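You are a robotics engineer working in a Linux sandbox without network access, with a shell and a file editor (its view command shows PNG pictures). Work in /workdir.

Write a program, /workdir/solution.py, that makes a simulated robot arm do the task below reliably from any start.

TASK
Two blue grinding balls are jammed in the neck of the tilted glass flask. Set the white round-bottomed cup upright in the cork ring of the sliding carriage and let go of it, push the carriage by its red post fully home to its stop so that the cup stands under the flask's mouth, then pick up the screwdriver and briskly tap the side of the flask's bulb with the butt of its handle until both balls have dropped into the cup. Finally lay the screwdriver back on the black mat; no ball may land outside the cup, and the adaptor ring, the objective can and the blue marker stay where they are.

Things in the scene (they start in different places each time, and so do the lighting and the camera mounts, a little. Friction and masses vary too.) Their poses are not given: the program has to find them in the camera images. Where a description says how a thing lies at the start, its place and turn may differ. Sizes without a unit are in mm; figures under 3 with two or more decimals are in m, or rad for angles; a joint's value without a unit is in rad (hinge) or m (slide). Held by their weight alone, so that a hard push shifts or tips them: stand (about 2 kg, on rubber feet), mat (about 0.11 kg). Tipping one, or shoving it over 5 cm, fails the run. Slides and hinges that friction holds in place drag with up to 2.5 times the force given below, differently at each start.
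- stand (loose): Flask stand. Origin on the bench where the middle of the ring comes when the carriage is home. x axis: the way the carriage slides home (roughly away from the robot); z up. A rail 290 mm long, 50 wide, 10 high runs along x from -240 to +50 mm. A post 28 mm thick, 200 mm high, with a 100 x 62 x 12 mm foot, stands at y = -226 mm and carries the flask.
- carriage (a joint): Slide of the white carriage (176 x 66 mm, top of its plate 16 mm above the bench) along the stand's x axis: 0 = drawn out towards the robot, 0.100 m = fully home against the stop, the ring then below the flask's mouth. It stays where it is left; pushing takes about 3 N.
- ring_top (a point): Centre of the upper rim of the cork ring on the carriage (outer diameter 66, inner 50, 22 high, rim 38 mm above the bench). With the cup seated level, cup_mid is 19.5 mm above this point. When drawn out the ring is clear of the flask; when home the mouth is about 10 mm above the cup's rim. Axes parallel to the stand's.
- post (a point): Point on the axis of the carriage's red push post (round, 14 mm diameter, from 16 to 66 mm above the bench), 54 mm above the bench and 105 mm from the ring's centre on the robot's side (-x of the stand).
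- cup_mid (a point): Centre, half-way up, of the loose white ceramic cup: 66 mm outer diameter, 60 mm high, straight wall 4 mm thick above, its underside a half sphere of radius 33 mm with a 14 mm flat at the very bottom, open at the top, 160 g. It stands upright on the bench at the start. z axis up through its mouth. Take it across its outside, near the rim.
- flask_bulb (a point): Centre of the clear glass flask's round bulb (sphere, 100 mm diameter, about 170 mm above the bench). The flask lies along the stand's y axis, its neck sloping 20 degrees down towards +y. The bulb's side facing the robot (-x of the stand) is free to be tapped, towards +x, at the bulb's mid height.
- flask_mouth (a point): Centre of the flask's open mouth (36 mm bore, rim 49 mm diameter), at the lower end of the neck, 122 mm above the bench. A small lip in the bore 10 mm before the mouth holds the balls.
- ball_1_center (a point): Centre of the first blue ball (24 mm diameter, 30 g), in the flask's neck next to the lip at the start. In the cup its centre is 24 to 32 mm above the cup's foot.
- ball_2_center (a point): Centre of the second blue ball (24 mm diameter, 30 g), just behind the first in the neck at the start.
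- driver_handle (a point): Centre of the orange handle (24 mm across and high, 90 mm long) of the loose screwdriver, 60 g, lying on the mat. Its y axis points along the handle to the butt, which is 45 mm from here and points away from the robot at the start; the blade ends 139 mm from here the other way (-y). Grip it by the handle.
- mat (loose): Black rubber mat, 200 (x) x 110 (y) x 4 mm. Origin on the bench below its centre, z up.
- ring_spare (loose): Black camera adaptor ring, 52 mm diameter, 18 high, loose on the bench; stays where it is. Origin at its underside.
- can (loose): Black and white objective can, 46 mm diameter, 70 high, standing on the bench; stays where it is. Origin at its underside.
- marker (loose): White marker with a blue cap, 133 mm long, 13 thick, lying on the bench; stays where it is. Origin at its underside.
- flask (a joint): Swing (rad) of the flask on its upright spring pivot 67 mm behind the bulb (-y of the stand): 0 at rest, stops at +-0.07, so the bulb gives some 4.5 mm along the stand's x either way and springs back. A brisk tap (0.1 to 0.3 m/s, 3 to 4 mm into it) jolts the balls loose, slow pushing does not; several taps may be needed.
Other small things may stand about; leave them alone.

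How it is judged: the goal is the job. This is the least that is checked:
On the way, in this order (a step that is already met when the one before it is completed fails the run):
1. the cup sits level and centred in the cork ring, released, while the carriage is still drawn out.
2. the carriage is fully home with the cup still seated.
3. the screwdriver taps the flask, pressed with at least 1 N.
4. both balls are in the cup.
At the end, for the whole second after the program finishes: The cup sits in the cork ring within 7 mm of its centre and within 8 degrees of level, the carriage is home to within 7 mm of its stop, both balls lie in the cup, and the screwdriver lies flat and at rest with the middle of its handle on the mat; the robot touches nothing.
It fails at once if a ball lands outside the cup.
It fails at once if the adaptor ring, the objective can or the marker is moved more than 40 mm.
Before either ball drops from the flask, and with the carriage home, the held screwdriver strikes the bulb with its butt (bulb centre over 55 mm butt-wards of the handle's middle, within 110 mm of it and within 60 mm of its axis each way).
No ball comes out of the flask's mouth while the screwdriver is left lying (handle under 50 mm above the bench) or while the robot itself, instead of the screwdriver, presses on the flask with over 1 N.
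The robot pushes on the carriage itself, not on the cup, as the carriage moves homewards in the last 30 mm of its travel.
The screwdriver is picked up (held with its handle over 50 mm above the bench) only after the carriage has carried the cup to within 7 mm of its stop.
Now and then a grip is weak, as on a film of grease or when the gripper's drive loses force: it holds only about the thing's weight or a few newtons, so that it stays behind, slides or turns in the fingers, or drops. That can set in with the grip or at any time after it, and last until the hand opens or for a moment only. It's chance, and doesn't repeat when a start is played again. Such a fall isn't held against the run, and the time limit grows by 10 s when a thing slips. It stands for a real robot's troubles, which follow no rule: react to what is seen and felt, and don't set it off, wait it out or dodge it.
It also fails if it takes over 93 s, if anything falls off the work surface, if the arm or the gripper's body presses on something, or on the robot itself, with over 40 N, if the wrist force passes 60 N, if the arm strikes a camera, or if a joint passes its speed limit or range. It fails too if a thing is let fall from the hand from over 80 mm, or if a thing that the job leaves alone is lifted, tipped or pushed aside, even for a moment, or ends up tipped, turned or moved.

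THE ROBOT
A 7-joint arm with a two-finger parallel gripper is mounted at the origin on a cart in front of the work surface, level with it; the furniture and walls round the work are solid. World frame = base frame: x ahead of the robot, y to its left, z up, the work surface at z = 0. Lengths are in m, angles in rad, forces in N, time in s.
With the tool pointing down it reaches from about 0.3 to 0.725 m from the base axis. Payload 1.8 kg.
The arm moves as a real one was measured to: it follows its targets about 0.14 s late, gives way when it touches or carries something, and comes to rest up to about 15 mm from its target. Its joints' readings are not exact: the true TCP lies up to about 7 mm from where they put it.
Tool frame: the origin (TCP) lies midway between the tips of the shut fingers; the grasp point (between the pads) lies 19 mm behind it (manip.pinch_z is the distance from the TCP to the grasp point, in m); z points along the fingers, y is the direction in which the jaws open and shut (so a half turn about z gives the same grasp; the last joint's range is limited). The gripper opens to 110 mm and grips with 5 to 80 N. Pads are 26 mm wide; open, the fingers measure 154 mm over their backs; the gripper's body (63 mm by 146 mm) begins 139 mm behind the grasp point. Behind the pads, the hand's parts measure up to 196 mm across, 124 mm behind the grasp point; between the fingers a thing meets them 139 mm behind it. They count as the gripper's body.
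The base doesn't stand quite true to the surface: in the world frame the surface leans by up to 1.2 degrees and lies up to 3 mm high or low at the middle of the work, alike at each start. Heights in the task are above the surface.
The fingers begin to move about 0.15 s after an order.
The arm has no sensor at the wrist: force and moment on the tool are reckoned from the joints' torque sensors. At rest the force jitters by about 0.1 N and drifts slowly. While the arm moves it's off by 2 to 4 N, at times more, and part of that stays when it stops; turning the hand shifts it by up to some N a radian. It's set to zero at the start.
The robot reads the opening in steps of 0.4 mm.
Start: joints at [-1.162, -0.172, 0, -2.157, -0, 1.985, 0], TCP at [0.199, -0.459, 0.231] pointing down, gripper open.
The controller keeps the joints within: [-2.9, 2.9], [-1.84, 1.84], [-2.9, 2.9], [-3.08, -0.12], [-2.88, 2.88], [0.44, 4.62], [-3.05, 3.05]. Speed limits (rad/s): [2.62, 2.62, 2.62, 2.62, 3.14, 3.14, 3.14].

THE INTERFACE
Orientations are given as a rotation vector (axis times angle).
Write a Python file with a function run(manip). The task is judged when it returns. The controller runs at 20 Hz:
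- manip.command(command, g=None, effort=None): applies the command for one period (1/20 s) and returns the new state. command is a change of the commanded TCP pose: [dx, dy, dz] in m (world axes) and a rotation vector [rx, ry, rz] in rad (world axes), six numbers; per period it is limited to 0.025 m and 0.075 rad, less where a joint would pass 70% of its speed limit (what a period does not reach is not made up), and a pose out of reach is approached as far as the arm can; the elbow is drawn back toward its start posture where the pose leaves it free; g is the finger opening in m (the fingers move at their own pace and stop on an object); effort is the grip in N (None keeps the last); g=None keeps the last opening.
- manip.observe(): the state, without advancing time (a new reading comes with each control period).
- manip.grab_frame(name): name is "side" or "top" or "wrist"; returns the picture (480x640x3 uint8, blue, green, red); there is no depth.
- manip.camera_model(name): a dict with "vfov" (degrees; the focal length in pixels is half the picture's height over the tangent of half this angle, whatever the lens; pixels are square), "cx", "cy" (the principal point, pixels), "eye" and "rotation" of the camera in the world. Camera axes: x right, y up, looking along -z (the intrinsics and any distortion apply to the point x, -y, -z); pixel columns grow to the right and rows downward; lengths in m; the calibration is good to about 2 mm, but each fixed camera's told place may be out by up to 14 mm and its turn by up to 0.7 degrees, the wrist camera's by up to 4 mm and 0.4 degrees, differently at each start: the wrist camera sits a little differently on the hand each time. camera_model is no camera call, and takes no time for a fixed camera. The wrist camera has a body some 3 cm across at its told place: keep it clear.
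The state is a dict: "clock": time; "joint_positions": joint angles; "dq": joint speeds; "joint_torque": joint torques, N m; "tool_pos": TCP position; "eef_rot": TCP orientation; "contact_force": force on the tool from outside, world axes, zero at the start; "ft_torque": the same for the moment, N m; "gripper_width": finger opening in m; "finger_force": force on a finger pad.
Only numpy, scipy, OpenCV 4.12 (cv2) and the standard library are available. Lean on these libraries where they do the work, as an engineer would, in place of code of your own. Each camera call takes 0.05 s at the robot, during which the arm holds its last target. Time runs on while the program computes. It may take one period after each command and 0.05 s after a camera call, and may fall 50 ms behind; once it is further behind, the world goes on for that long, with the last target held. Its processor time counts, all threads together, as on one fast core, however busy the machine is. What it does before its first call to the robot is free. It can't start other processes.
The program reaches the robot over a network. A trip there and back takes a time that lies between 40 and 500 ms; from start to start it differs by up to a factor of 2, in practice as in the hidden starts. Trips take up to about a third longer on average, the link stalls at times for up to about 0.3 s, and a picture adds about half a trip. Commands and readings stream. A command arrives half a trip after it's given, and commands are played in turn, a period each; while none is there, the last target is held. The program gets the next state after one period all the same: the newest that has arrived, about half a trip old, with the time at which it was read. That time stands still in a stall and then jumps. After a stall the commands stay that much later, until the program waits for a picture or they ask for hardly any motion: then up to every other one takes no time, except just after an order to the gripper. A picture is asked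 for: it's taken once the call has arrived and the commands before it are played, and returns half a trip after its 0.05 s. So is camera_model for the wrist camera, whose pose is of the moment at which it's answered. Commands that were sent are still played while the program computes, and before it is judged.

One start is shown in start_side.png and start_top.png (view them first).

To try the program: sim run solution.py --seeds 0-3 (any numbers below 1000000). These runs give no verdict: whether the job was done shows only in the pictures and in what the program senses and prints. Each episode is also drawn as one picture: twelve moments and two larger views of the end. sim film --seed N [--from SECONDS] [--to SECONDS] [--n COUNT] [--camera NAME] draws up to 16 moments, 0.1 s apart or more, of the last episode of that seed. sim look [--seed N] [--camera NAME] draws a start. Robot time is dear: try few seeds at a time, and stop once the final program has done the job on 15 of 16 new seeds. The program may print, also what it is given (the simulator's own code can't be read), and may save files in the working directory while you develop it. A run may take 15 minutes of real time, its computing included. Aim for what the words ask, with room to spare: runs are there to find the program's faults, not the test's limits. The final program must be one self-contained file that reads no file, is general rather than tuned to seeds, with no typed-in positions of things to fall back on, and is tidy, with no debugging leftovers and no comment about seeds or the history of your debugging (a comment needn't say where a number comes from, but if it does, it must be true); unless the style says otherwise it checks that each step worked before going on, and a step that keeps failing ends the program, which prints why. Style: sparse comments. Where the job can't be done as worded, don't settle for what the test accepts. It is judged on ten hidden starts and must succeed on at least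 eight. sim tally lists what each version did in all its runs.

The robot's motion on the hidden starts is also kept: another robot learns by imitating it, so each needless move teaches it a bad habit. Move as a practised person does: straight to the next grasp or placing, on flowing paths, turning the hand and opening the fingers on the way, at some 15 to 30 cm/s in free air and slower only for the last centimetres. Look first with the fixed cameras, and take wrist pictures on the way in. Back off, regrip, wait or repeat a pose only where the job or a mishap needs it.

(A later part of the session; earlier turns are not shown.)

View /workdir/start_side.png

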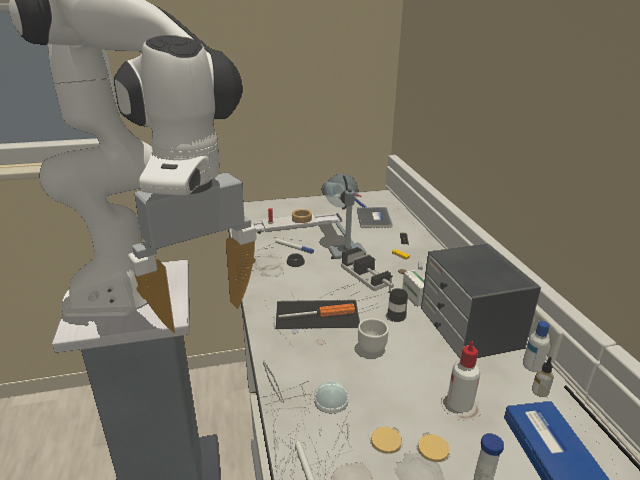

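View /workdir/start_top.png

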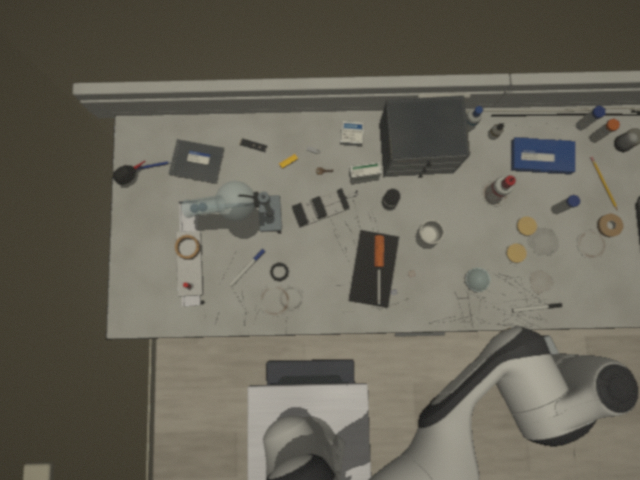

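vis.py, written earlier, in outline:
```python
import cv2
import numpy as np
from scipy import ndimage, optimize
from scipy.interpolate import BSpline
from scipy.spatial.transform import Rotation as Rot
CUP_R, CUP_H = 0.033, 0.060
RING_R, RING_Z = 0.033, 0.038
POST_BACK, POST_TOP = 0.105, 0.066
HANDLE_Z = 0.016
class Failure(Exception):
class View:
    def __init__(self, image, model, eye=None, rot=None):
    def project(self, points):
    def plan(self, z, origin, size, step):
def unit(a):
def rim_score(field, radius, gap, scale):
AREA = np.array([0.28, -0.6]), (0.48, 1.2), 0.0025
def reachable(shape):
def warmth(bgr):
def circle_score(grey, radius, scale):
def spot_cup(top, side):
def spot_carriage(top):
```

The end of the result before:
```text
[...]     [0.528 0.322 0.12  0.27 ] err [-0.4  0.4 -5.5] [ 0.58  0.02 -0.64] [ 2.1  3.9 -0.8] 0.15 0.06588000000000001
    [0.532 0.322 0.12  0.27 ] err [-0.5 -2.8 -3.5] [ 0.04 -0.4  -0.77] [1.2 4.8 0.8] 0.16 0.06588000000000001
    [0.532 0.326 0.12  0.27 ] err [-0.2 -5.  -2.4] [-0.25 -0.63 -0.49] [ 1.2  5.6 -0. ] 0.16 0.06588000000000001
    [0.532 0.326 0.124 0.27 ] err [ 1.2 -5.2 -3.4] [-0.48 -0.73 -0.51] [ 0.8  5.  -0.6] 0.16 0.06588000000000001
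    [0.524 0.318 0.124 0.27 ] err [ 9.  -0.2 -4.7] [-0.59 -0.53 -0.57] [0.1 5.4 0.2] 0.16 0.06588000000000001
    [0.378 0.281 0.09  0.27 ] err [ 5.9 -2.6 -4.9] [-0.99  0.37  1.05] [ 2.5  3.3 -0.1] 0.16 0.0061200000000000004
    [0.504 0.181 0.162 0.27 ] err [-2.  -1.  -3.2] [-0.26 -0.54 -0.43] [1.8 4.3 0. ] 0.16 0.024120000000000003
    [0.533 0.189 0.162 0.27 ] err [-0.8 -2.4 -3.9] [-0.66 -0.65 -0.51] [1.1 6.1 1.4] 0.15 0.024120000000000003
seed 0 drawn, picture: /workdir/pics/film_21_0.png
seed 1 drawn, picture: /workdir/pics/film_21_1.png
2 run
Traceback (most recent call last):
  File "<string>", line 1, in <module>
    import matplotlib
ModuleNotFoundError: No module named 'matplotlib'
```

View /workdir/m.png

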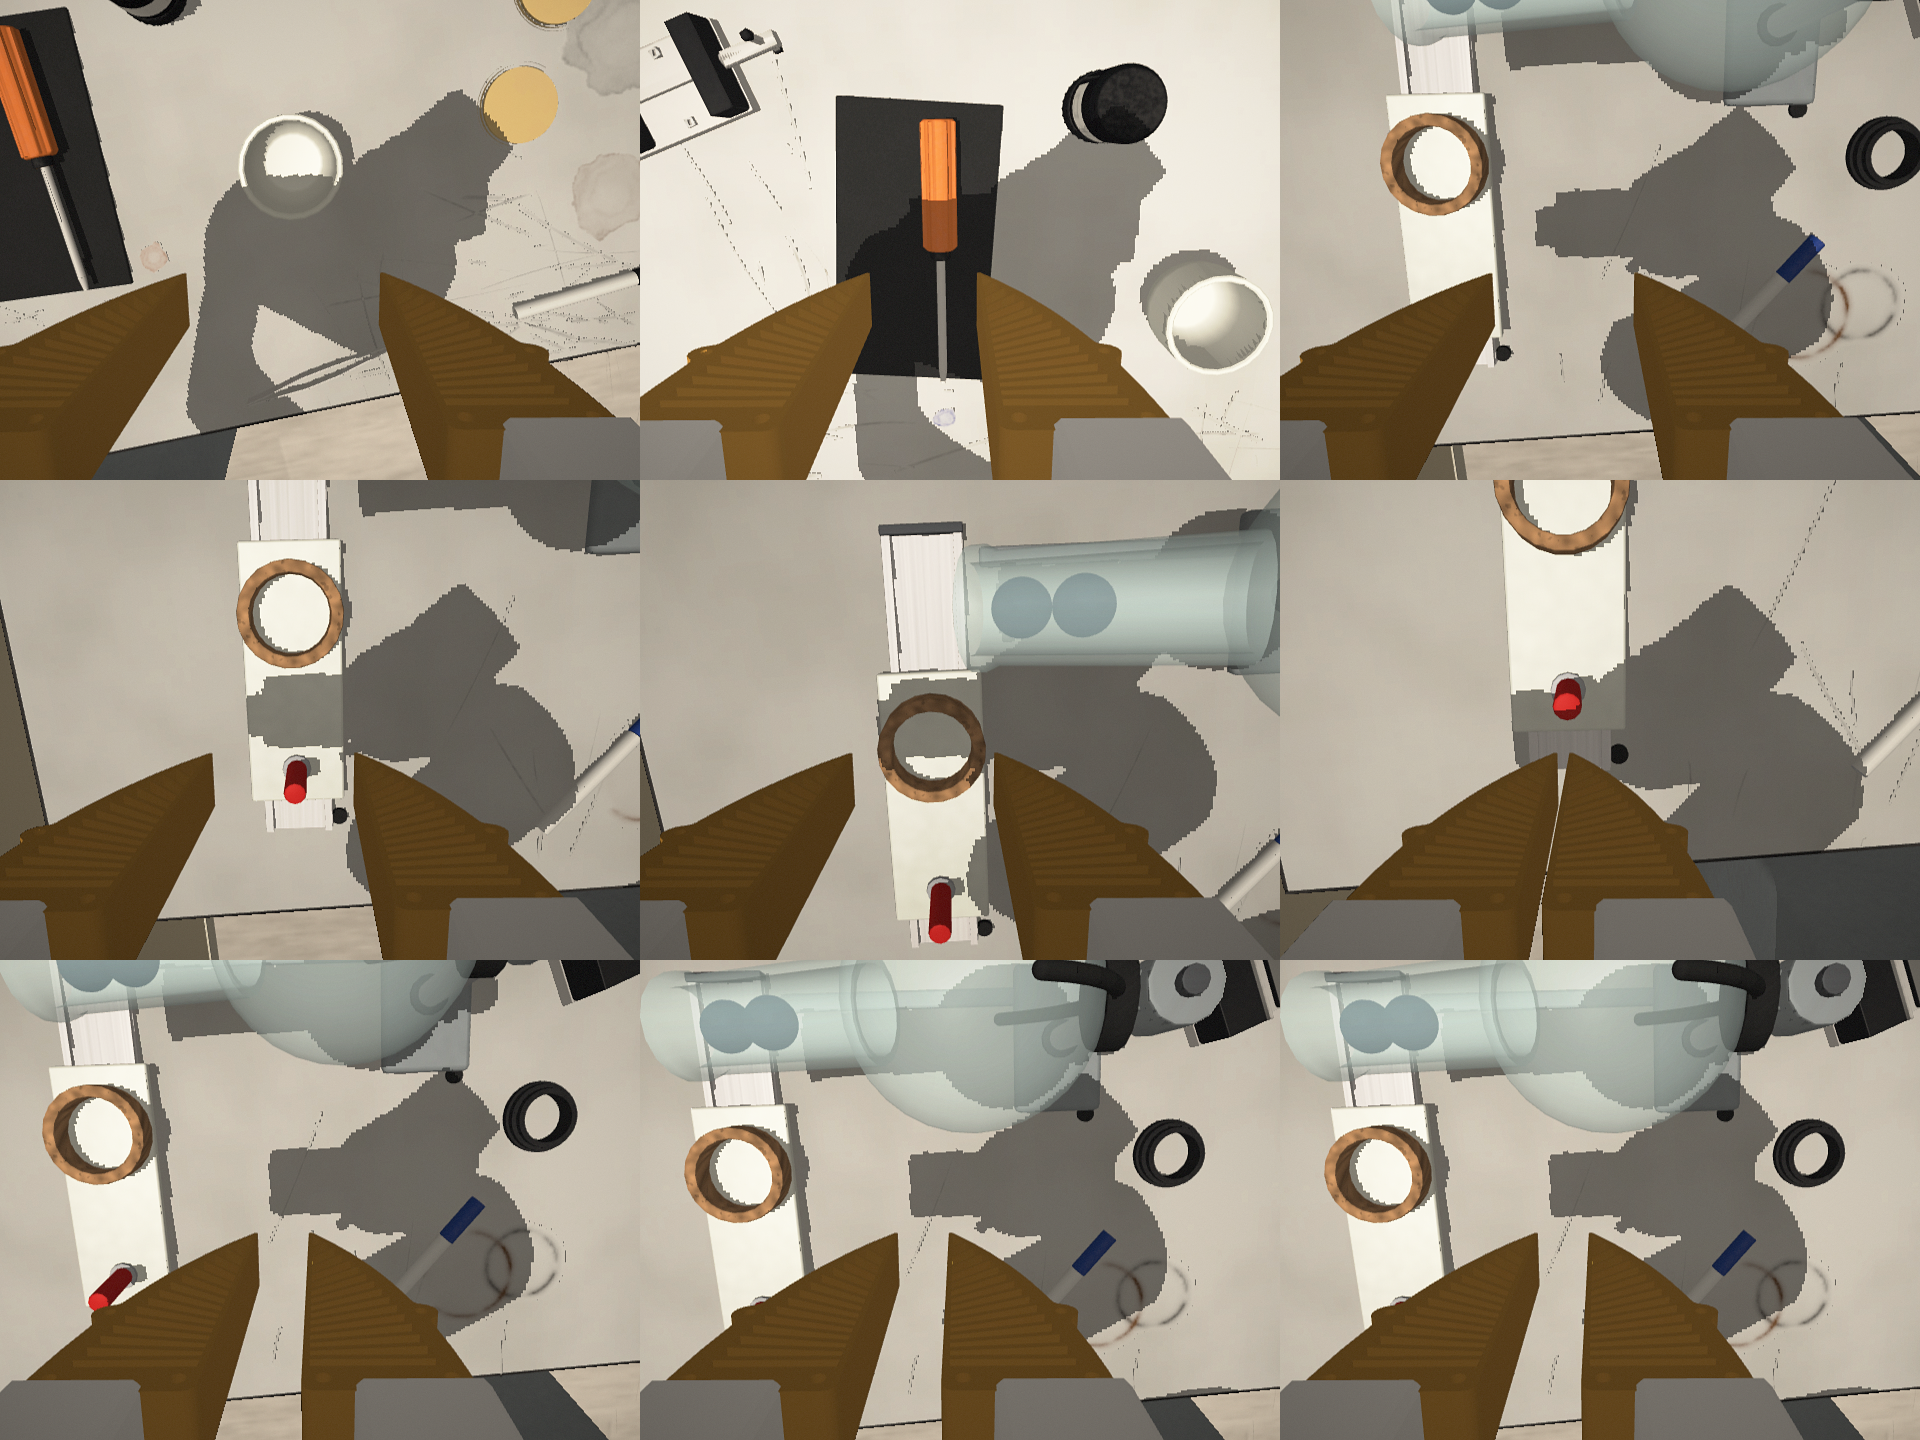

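```bash
cd /workdir; cat > kin.py <<'E'
import numpy as np,cv2
from scipy.spatial.transform import Rotation as Rot
DH=[(0,.333,0),(0,0,-1),(0,.316,1),(.0825,0,1),(-.0825,.384,-1),(0,0,1),(.088,0,1)]
def fk(q):
    T=np.eye(4);Z=[];O=[]
    for (a,d,k),t in zip(DH,q):
        ca,sa=(1,0) if k==0 else (0,k); c,s=np.cos(t),np.sin(t)
        T=T@np.array([[c,-s,0,a],[s*ca,c*ca,-sa,-d*sa],[s*sa,c*sa,ca,d*ca],[0,0,0,1]]);Z.append(T[:3,2]);O.append(T[:3,3])
    return T,np.array(Z),np.array(O)
def jac(q,p):
    T,Z,O=fk(q); return np.vstack([np.cross(Z,p-O).T,Z.T])
def down(yaw): return Rot.from_euler('z',yaw)*Rot.from_rotvec([np.pi,0,0])
def plot(t,panels,name='m.png',W=1800,H=150):
    out=[]
    for lab,Y in panels:
        Y=np.array(Y).reshape(len(t),-1); im=np.full((H,W,3),255,np.uint8); lo,hi=Y.min(),Y.max()+1e-9
        X=(t-t[0])/(t[-1]-t[0])*(W-1); y0=int((hi)/(hi-lo)*(H-6))+3; cv2.line(im,(0,y0),(W,y0),(190,)*3)
        for k in range(int(t[0])+1,int(t[-1])+1):
            x=int((k-t[0])/(t[-1]-t[0])*(W-1)); cv2.line(im,(x,0),(x,H),(225,)*3); cv2.putText(im,str(k),(x,H-3),0,.35,(0,0,0))
        for y,c in zip(Y.T,[(0,0,220),(0,150,0),(220,0,0),(0,0,0)]*2):
            cv2.polylines(im,[np.c_[X,(hi-y)/(hi-lo)*(H-6)+3].astype(np.int32)],False,c,1,cv2.LINE_AA)
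        cv2.putText(im,f'{lab} [{lo:.3g},{hi:.3g}]',(3,12),0,.45,(0,0,0)); im[-1]=0; out.append(im)
    cv2.imwrite(name,np.vstack(out))
E
cat > t4.py <<'E'
from kin import *
import pickle
np.set_printoptions(precision=4,suppress=True,linewidth=200)
l,p=pickle.load(open('d/p1_3075775.pkl','rb'))
for im,c,s in p[:5]:
    T=fk(s['joint_positions'])[0]; R=Rot.from_rotvec(s['eef_rot'])
    print(T[:3,:3].T@(s['tool_pos']-T[:3,3]),R.inv().apply(c['eye']-s['tool_pos']),(R.inv()*Rot.from_rotvec(c['rotation'])).as_rotvec())
t=np.array([s['clock'] for q,s in l]);Q=np.array([s['joint_positions'] for q,s in l]);C=np.array([q for q,s in l]);P=np.array([s['tool_pos'] for q,s in l])
print(np.diff(t)[:80])
for k in range(2,8): print(k,np.std(P[k:]-C[:-k,:3],0))
k=4
E=np.array([np.r_[C[max(i-k,0),:3]-P[i],(down(C[max(i-k,0),3])*Rot.from_rotvec(l[i][1]['eef_rot']).inv()).as_rotvec()] for i in range(len(t))])
EQ=np.array([np.linalg.pinv(jac(Q[i],P[i]))@E[i] for i in range(len(t))]);DQ=np.array([s['dq'] for q,s in l])
plot(t,[('e',E[:,:3]),('F',[s['contact_force'] for q,s in l]),('q3',Q[:,2])]+[(f'j{j+1}',np.c_[EQ[:,j],np.clip(DQ[:,j]*.1,-.02,.02)]) for j in range(7)])
E
python3 t4.py
```

View /workdir/m.png

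```text
[ 0.     -0.      0.3483] [ 0.0743  0.0164 -0.2213] [2.1005 2.0994 0.2423]
[ 0.     -0.      0.3483] [ 0.0743  0.0164 -0.2213] [2.1005 2.0994 0.2422]
[-0.     -0.      0.3483] [ 0.0742  0.0164 -0.2214] [2.1008 2.0996 0.2426]
[-0.     -0.      0.3483] [ 0.0743  0.0165 -0.2214] [2.1005 2.0998 0.242 ]
[-0.     -0.      0.3483] [ 0.0743  0.0165 -0.2213] [2.1004 2.0998 0.2419]
[0.05   0.05   0.05   0.05   0.05   0.05   0.05   0.05   0.05   0.05   0.05   0.05   0.05   0.05   0.05   0.05   0.05   0.05   0.05   0.05   0.05   0.05   0.05   0.05   0.05   0.05   0.05   0.05
 0.05   0.05   0.05   0.05   0.05   0.05   0.05   0.05   0.05   0.05   0.05   0.05   0.05   0.05   0.05   0.2166 0.05   0.05   0.05   0.05   0.05   0.05   0.05   0.05   0.05   0.05   0.05   0.05
 0.05   0.05   0.05   0.05   0.05   0.05   0.05   0.05   0.05   0.05   0.05   0.05   0.05   0.05   0.05   0.05   0.05   0.05   0.05   0.05   0.05   0.05   0.05   0.05  ]
2 [0.0099 0.0089 0.0046]
3 [0.0068 0.0053 0.0035]
4 [0.0046 0.0042 0.0027]
5 [0.0048 0.0069 0.0024]
6 [0.0073 0.0109 0.0029]
7 [0.0105 0.0152 0.0038]
```

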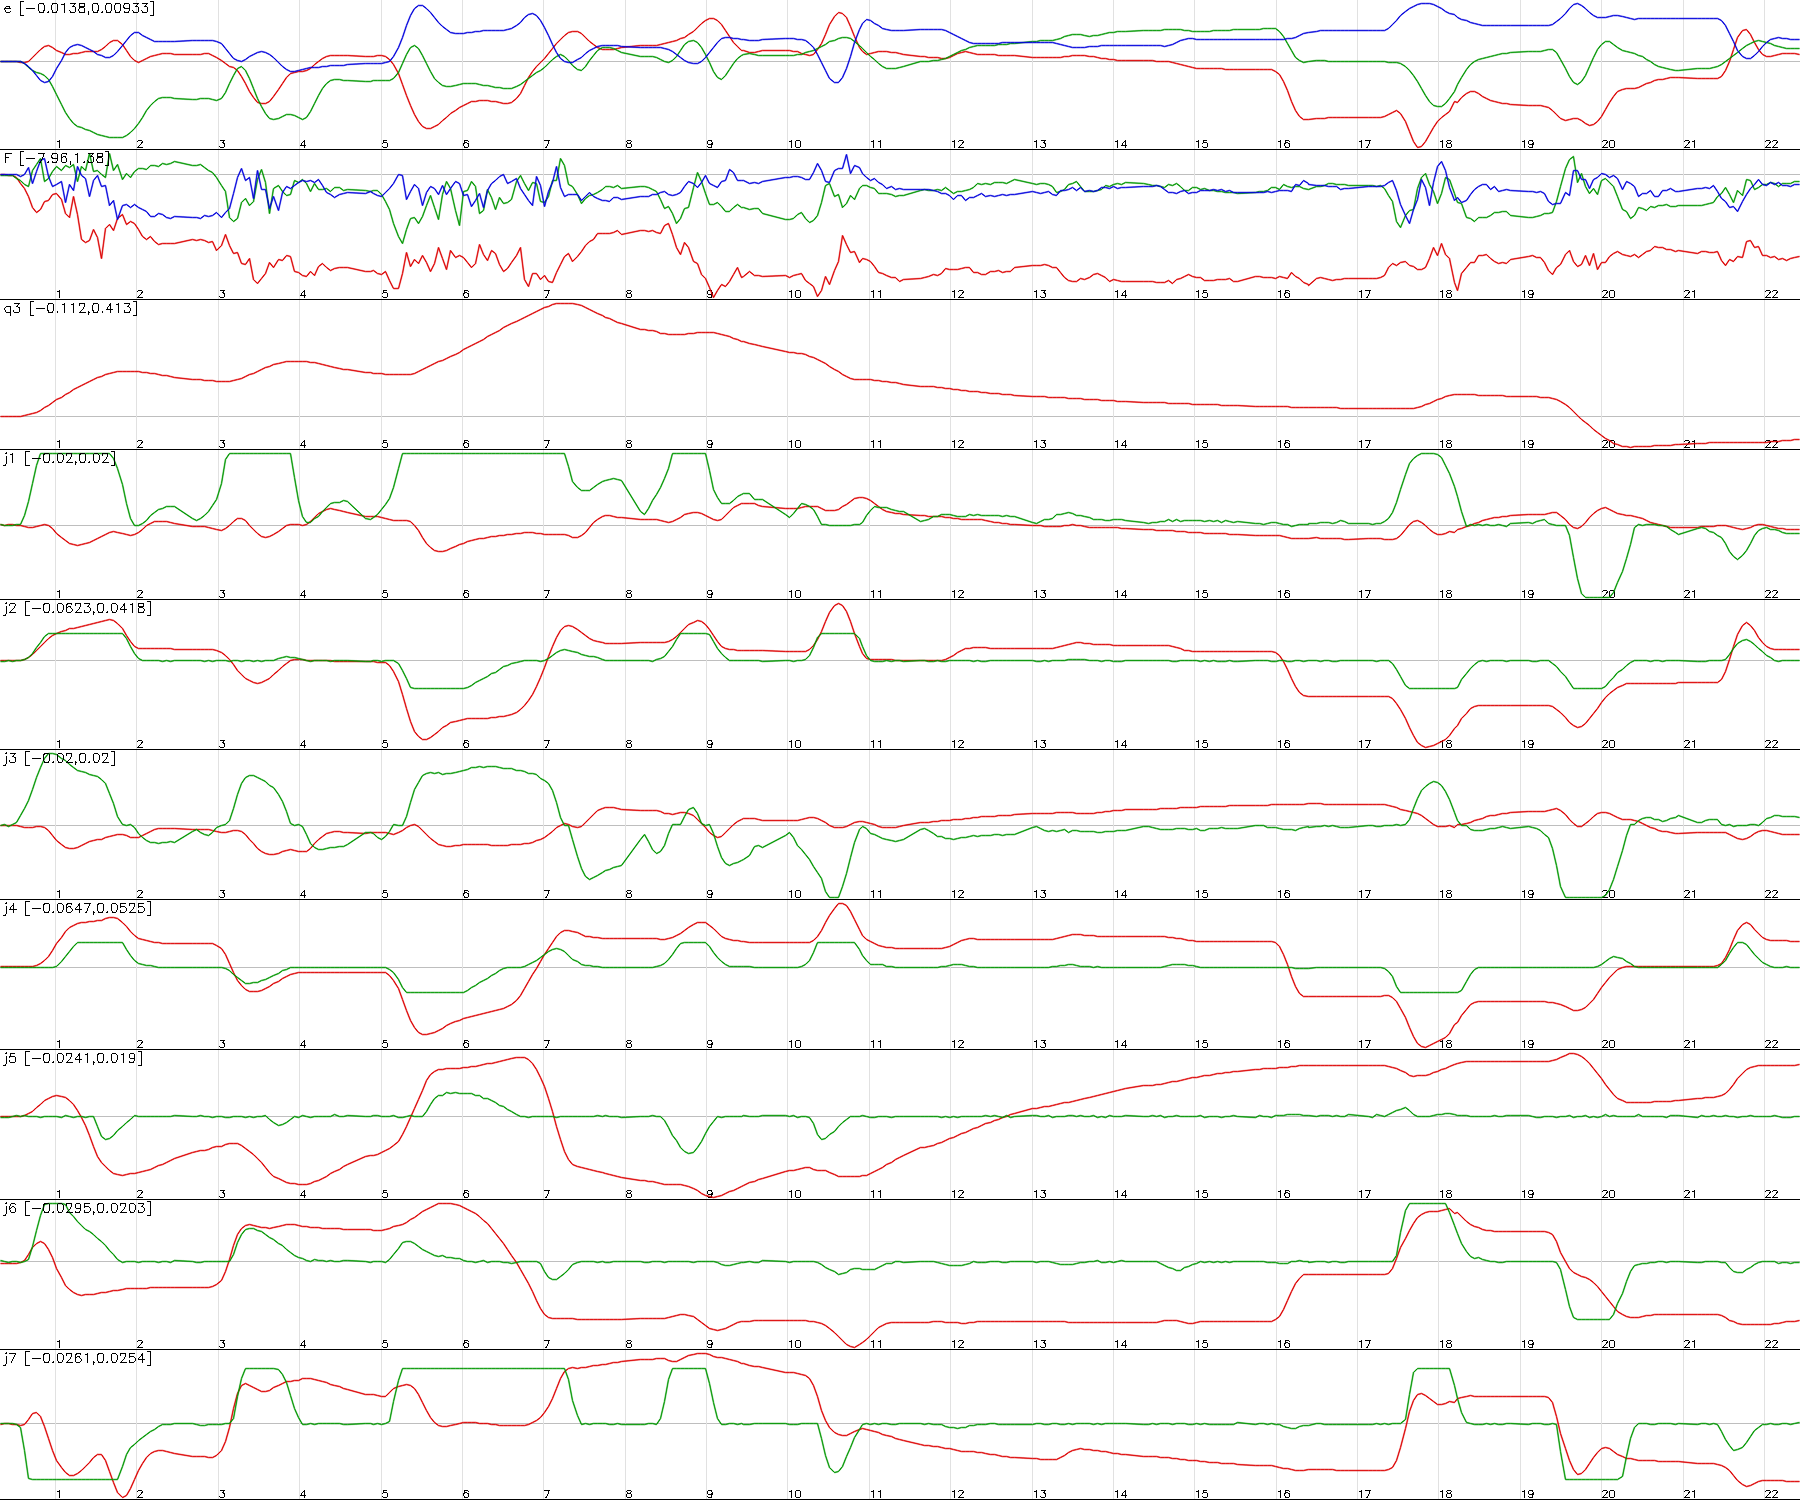

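```bash
cd /workdir; cat > t5.py <<'E'
from vis import *
import pickle,glob
np.set_printoptions(precision=2,suppress=True,linewidth=200)
rows=[]
for f in sorted(glob.glob('d/st_*'))[:12]:
    im=pickle.load(open(f,'rb'))['wrist'][0]
    rows.append(cv2.resize(np.hstack([im[255:345,125:195],im[255:345,375:445]]),None,fx=3.2,fy=3.2,interpolation=cv2.INTER_NEAREST))
    w=warmth(im)[0]; print(w[310,140],w[310,430],w[200,400],w[200,50],im[310,140])
cv2.imwrite('m.png',np.vstack([np.hstack(rows[i:i+4]) for i in range(0,12,4)]))
E
python3 t5.py
```

View /workdir/m.png

```text
0.6418538 0.57300305 0.062698364 0.122047424 [32 52 68]
1.0147309 1.0895624 0.22560978 0.1533866 [21 47 72]
1.1100411 1.08846 0.28605747 0.20559931 [21 54 80]
0.9037118 0.72270584 0.25659132 0.17740774 [24 49 71]
0.91629076 1.0372431 0.09844017 0.10100317 [22 47 67]
1.1435637 1.0895624 0.24344873 0.18232155 [21 56 83]
1.1486228 1.1711831 0.31906366 0.24832726 [18 49 74]
0.5565715 0.82268095 0.054394245 0.0979805 [39 56 74]
1.0348964 1.194627 0.18735933 0.15267706 [19 46 68]
1.1939225 1.3105826 0.20359898 0.15336132 [12 41 58]
1.2354712 1.1133184 0.2947998 0.22941303 [17 53 78]
1.0986123 1.4087672 0.21658611 0.2439208 [19 49 73]
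```

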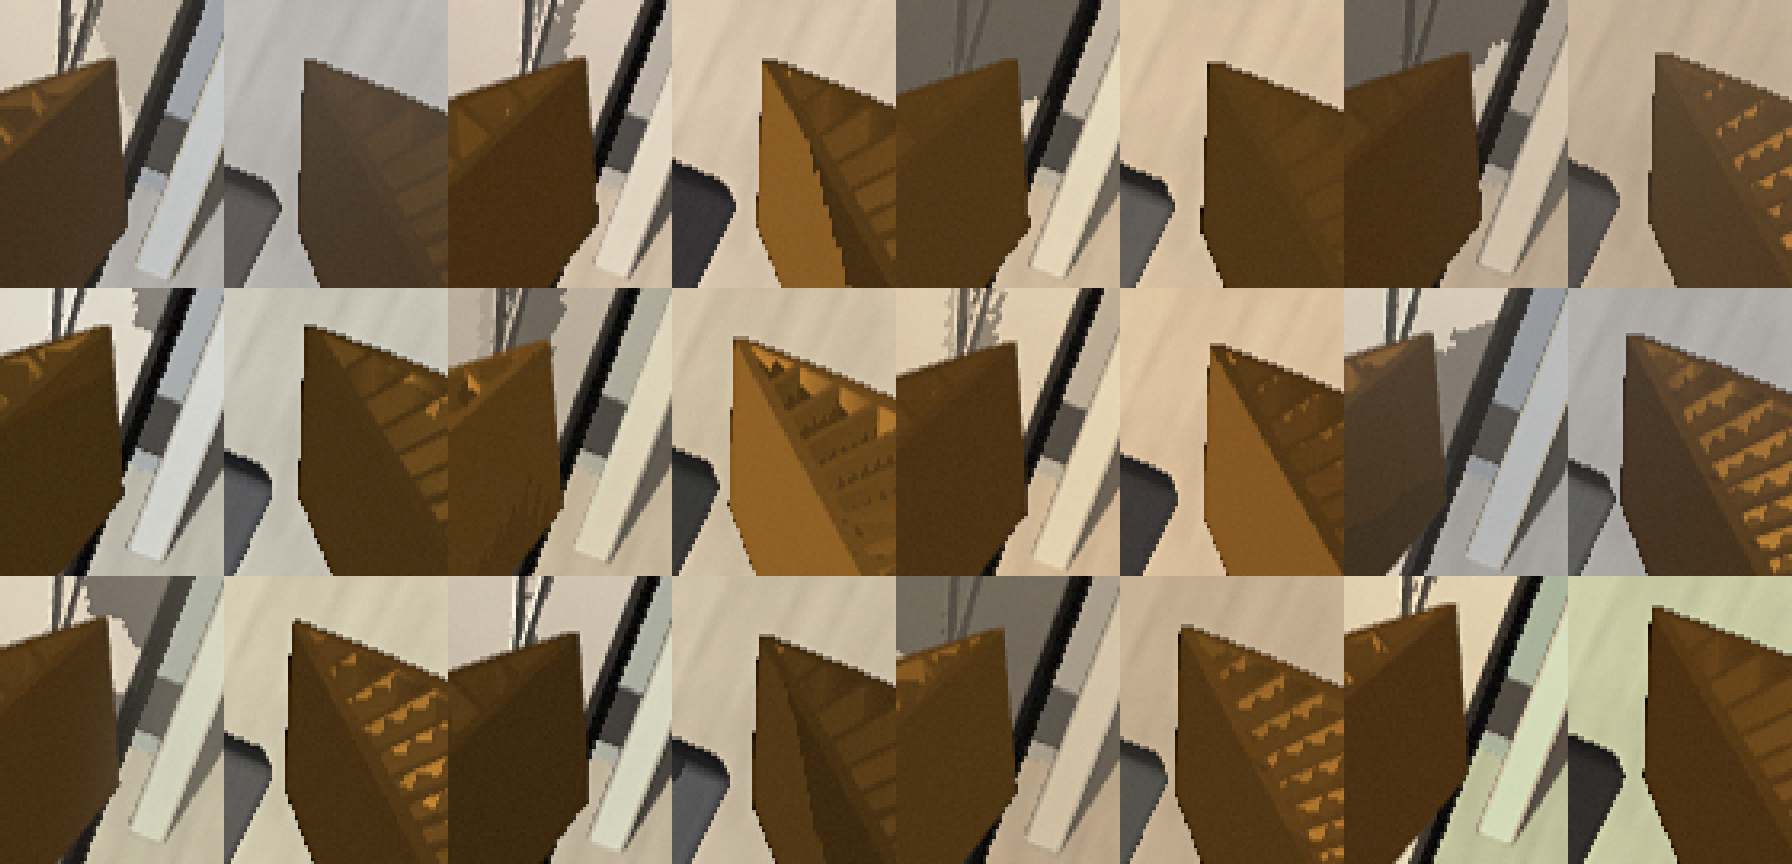

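```bash
cd /workdir; cat >> vis.py <<'E'

def back(view, px, z):
    ray = np.linalg.solve(view.P, np.r_[px, 1.0])
    return view.eye + ray * (z - view.eye[2]) / ray[2]

def circle(centre, radius, n=72):
    return centre + radius * np.c_[unit(np.arange(n) * 2 * np.pi / n), np.zeros(n)]

def fit_outline(view, outline, start, field, reaches=(5, 3, 2), floor=0.03):
    """outline(params) -> list of pixel curves"""
    params = np.array(start, float)
    for reach in reaches:
        curves = outline(params)
        px = np.vstack(curves)
        tangent = np.vstack([np.gradient(c, axis=0) for c in curves])
        normal = tangent[:, ::-1] * [1, -1] / np.linalg.norm(tangent, axis=1, keepdims=True)
        steps = np.arange(-reach - 1, reach + 1.01, 0.25)
        at = (px[:, None] + steps[:, None] * normal[:, None]).astype(np.float32)
        profile = np.atleast_3d(cv2.remap(field, at, None, cv2.INTER_CUBIC, borderValue=(np.nan,) * 3))
        slope = np.nan_to_num(np.linalg.norm(profile[:, 8:] - profile[:, :-8], axis=2))
        steps = steps[4:-4]
        best = (slope * np.exp(-0.3 * (steps / reach) ** 2)).argmax(1)
        seen = (slope.max(1) > floor) & (best > 0) & (best < len(steps) - 1)
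        edge = px + steps[best, None] * normal
        fit = optimize.least_squares(lambda p: seen * ((np.vstack(outline(p)) - edge) * normal).sum(1), params,
                                     loss="cauchy", f_scale=0.7, x_scale=1e-3, max_nfev=8)
        params = fit.x
    return params, np.mean(seen & (abs(fit.fun) < 1))
E
cat > t5.py <<'E'
from vis import *
import pickle,glob,time
np.set_printoptions(precision=2,suppress=True,linewidth=200)
A=[]
for f in sorted(glob.glob('d/st_*')):
    d=pickle.load(open(f,'rb'));v=View(*d['wrist']);s=d['s'];R=Rot.from_rotvec(s['eef_rot']);o=[]
    for sg in (-1,1):
        c=np.rint(v.project(s['tool_pos']+R.apply([.013,sg*s['gripper_width']/2,0]))).astype(int)
        w=warmth(v.image[c[1]-16:c[1]+17,c[0]-16:c[0]+17])[0]; lo,hi=np.percentile(w,[40,95])
        n,lab,st,_=cv2.connectedComponentsWithStats((w>(lo+hi)/2).astype(np.uint8)); p=np.argwhere(lab==1+st[1:,4].argmax())[:,::-1]
        k=p[np.argmin(p[:,1]+sg*p[:,0])]+c-16
        o+=list(1e3*R.inv().apply(back(v,k,s['tool_pos'][2])-s['tool_pos'])[:2])
    A.append(o);print(f,np.array(o))
print(np.mean(A,0),np.std(A,0))
for f in glob.glob('d/p1*'):
    l,P=pickle.load(open(f,'rb'))
    for i,(im,c,s) in enumerate(P):
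        v=View(im,c);t=time.time();field=np.log(im.astype(np.float32)+8)
        o=s['tool_pos'][:2]+[.03,0]-.22
        if i<2:
            g=np.log(v.plan(.06,o,(.44,.44),.002).mean(2)+8);sc=circle_score(g,15.5,.012);z=.06;rr=(.033,.029)
        else:
            sc=cv2.GaussianBlur(rim_score(warmth(v.plan(.038,o,(.44,.44),.002))[0],14.5,6,.4),(0,0),1);z=.038;rr=(.033,.025)
        x0=np.r_[o+.002*np.array(np.unravel_index(sc.argmax(),sc.shape)),z]
        out=[fit_outline(v,lambda p:[v.project(circle(p,r)) for r in q],x0,field) for q in (rr,rr[:1],rr[1:])]
        print(i,x0*1e3,round(float(sc.max()),2),*[np.r_[a*1e3,b] for a,b in out],round(time.time()-t,3))
E
python3 t5.py
```

```text
d/st_2697160.pkl [  8.55 -58.02   8.12  54.5 ]
d/st_2748190.pkl [  8.55 -54.29   8.12  55.9 ]
d/st_2749162.pkl [  8.06 -56.65   7.63  55.45]
d/st_2768316.pkl [  9.52 -56.09   9.09  55.38]
d/st_2785170.pkl [ 11.46 -58.27  11.51  54.37]
d/st_2812533.pkl [  9.52 -59.82   9.58  51.64]
d/st_2838769.pkl [  9.04 -57.05   8.61  55.88]
d/st_2861544.pkl [ 10.49 -61.61  10.06  51.15]
d/st_2871662.pkl [ 10.97 -58.78  10.54  53.  ]
d/st_2906324.pkl [  8.54 -55.68   8.11  55.44]
d/st_2913531.pkl [  9.52 -58.88   9.58  51.64]
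d/st_2943464.pkl [ 12.89 -57.7   12.47  54.8 ]
d/st_2965874.pkl [ 14.35 -59.46  14.89  50.98]
d/st_2975053.pkl [  9.04 -59.86   9.09  51.65]
d/st_2987222.pkl [ 10.01 -55.59  10.55  54.87]
d/st_3004241.pkl [ 11.94 -56.38  12.    55.28]
d/st_3018562.pkl [ 10.97 -54.58  10.54  57.2 ]
d/st_3075775.pkl [  8.07 -56.19   8.62  55.4 ]
d/st_3083655.pkl [ 10.01 -56.99  10.55  54.86]
[ 10.08 -57.47   9.98  54.18] [1.65 1.89 1.77 1.83]
0 [ 486.44 -413.92   60.  ] 0.79 [ 486.27 -412.45   54.32    0.88] [ 485.94 -412.37   51.77    0.97] [ 485.98 -415.35   74.91    0.68] 0.046
1 [ 490.31 -410.39   60.  ] 0.73 [ 485.2  -415.44   51.19    0.96] [ 484.26 -416.47   49.36    1.  ] [ 493.33 -405.21   67.3     0.61] 0.039
2 [507.63 345.89  38.  ] 0.98 [508.69 346.24  30.4    0.68] [508.61 345.63  32.39   0.74] [507.19 355.54   8.9    0.75] 0.032
3 [508.43 345.16  38.  ] 0.97 [508.77 345.73  45.54   0.88] [508.88 345.33  45.97   0.93] [509.1  345.63  29.19   1.  ] 0.027
4 [509.24 344.76  38.  ] 0.92 [508.52 345.15  27.57   0.76] [512.   343.72  53.07   0.57] [502.47 346.93  11.89   0.64] 0.031
5 [507.31 345.38  38.  ] 0.97 [508.54 344.73  47.76   0.81] [512.02 344.19  54.3    0.65] [509.2  344.49  50.92   0.85] 0.03
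6 [507.95 345.63  38.  ] 0.95 [508.35 345.01  47.23   0.81] [512.15 344.27  55.2    0.6 ] [505.02 346.01  29.01   0.67] 0.035
7 [507.39 345.37  38.  ] 0.95 [508.31 345.04  47.43   0.76] [511.93 344.4   54.71   0.62] [508.95 344.87  50.52   0.86] 0.03
8 [509.06 344.56  38.  ] 0.97 [507.98 345.84  27.35   0.76] [508.02 345.72  27.03   0.76] [501.1  347.76   9.73   0.67] 0.028
9 [510.24 345.32  38.  ] 0.58 [509.31 345.37  44.51   0.37] [508.55 345.16  37.86   0.44] [510.43 345.13  36.     0.46] 0.03
10 [508.04 348.2   38.  ] 0.97 [508.57 345.98  50.1    0.89] [508.38 347.18  47.42   0.96] [507.67 347.67  43.4    0.65] 0.032
11 [508.21 346.65  38.  ] 0.97 [508.76 346.03  31.64   0.65] [509.81 342.05  43.83   0.65] [507.49 347.17  44.5    0.62] 0.033
0 [ 600.2  -394.45   60.  ] 0.79 [ 600.08 -394.85   51.95    0.77] [ 600.03 -394.83   49.06    0.99] [ 600.36 -395.46   58.28    0.99] 0.031
1 [ 530.95 -270.57   60.  ] 0.39 [ 531.7  -270.6    60.73    0.47] [ 529.74 -272.16   53.21    0.53] [ 531.6  -269.21   65.48    0.6 ] 0.037
2 [535.08 312.07  38.  ] 0.98 [535.39 312.65  27.64   0.65] [535.39 312.16  46.04   0.78] [532.9  316.42  25.29   0.62] 0.028
3 [534.86 312.59  38.  ] 0.96 [535.99 311.98  44.1    0.79] [535.4  312.28  45.52   0.93] [535.6  312.81  27.5    1.  ] 0.028
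4 [535.12 310.94  38.  ] 0.93 [535.65 310.94  46.99   0.8 ] [537.37 311.57  49.73   0.81] [530.85 310.91  12.9    0.68] 0.03
5 [535.02 311.66  38.  ] 0.92 [535.52 311.29  47.31   0.77] [537.49 312.05  50.17   0.81] [532.54 311.36  26.98   0.64] 0.032
6 [535.28 311.55  38.  ] 0.92 [535.39 311.48  47.14   0.79] [537.35 312.3   50.26   0.83] [535.67 311.52  48.91   0.93] 0.03
7 [534.74 311.26  38.  ] 0.92 [535.48 311.59  47.57   0.76] [537.12 312.38  49.8    0.81] [535.66 311.65  49.31   0.92] 0.029
8 [534.49 312.27  38.  ] 0.93 [535.21 311.64  46.82   0.82] [537.26 312.29  50.3    0.85] [535.49 311.72  48.61   0.88] 0.03
9 [482.2  308.49  38.  ] 0.26 [479.59 305.98  43.82   0.16] [482.31 307.49  36.72   0.18] [478.85 305.6   48.31   0.17] 0.03
10 [536.37 312.24  38.  ] 0.97 [535.42 313.01  29.17   0.68] [535.68 311.9   33.27   0.72] [537.   308.46  39.12   0.69] 0.025
11 [534.52 312.86  38.  ] 0.98 [535.15 312.96  29.37   0.65] [535.83 311.63  34.47   0.72] [531.48 318.28  25.97   0.67] 0.026
```

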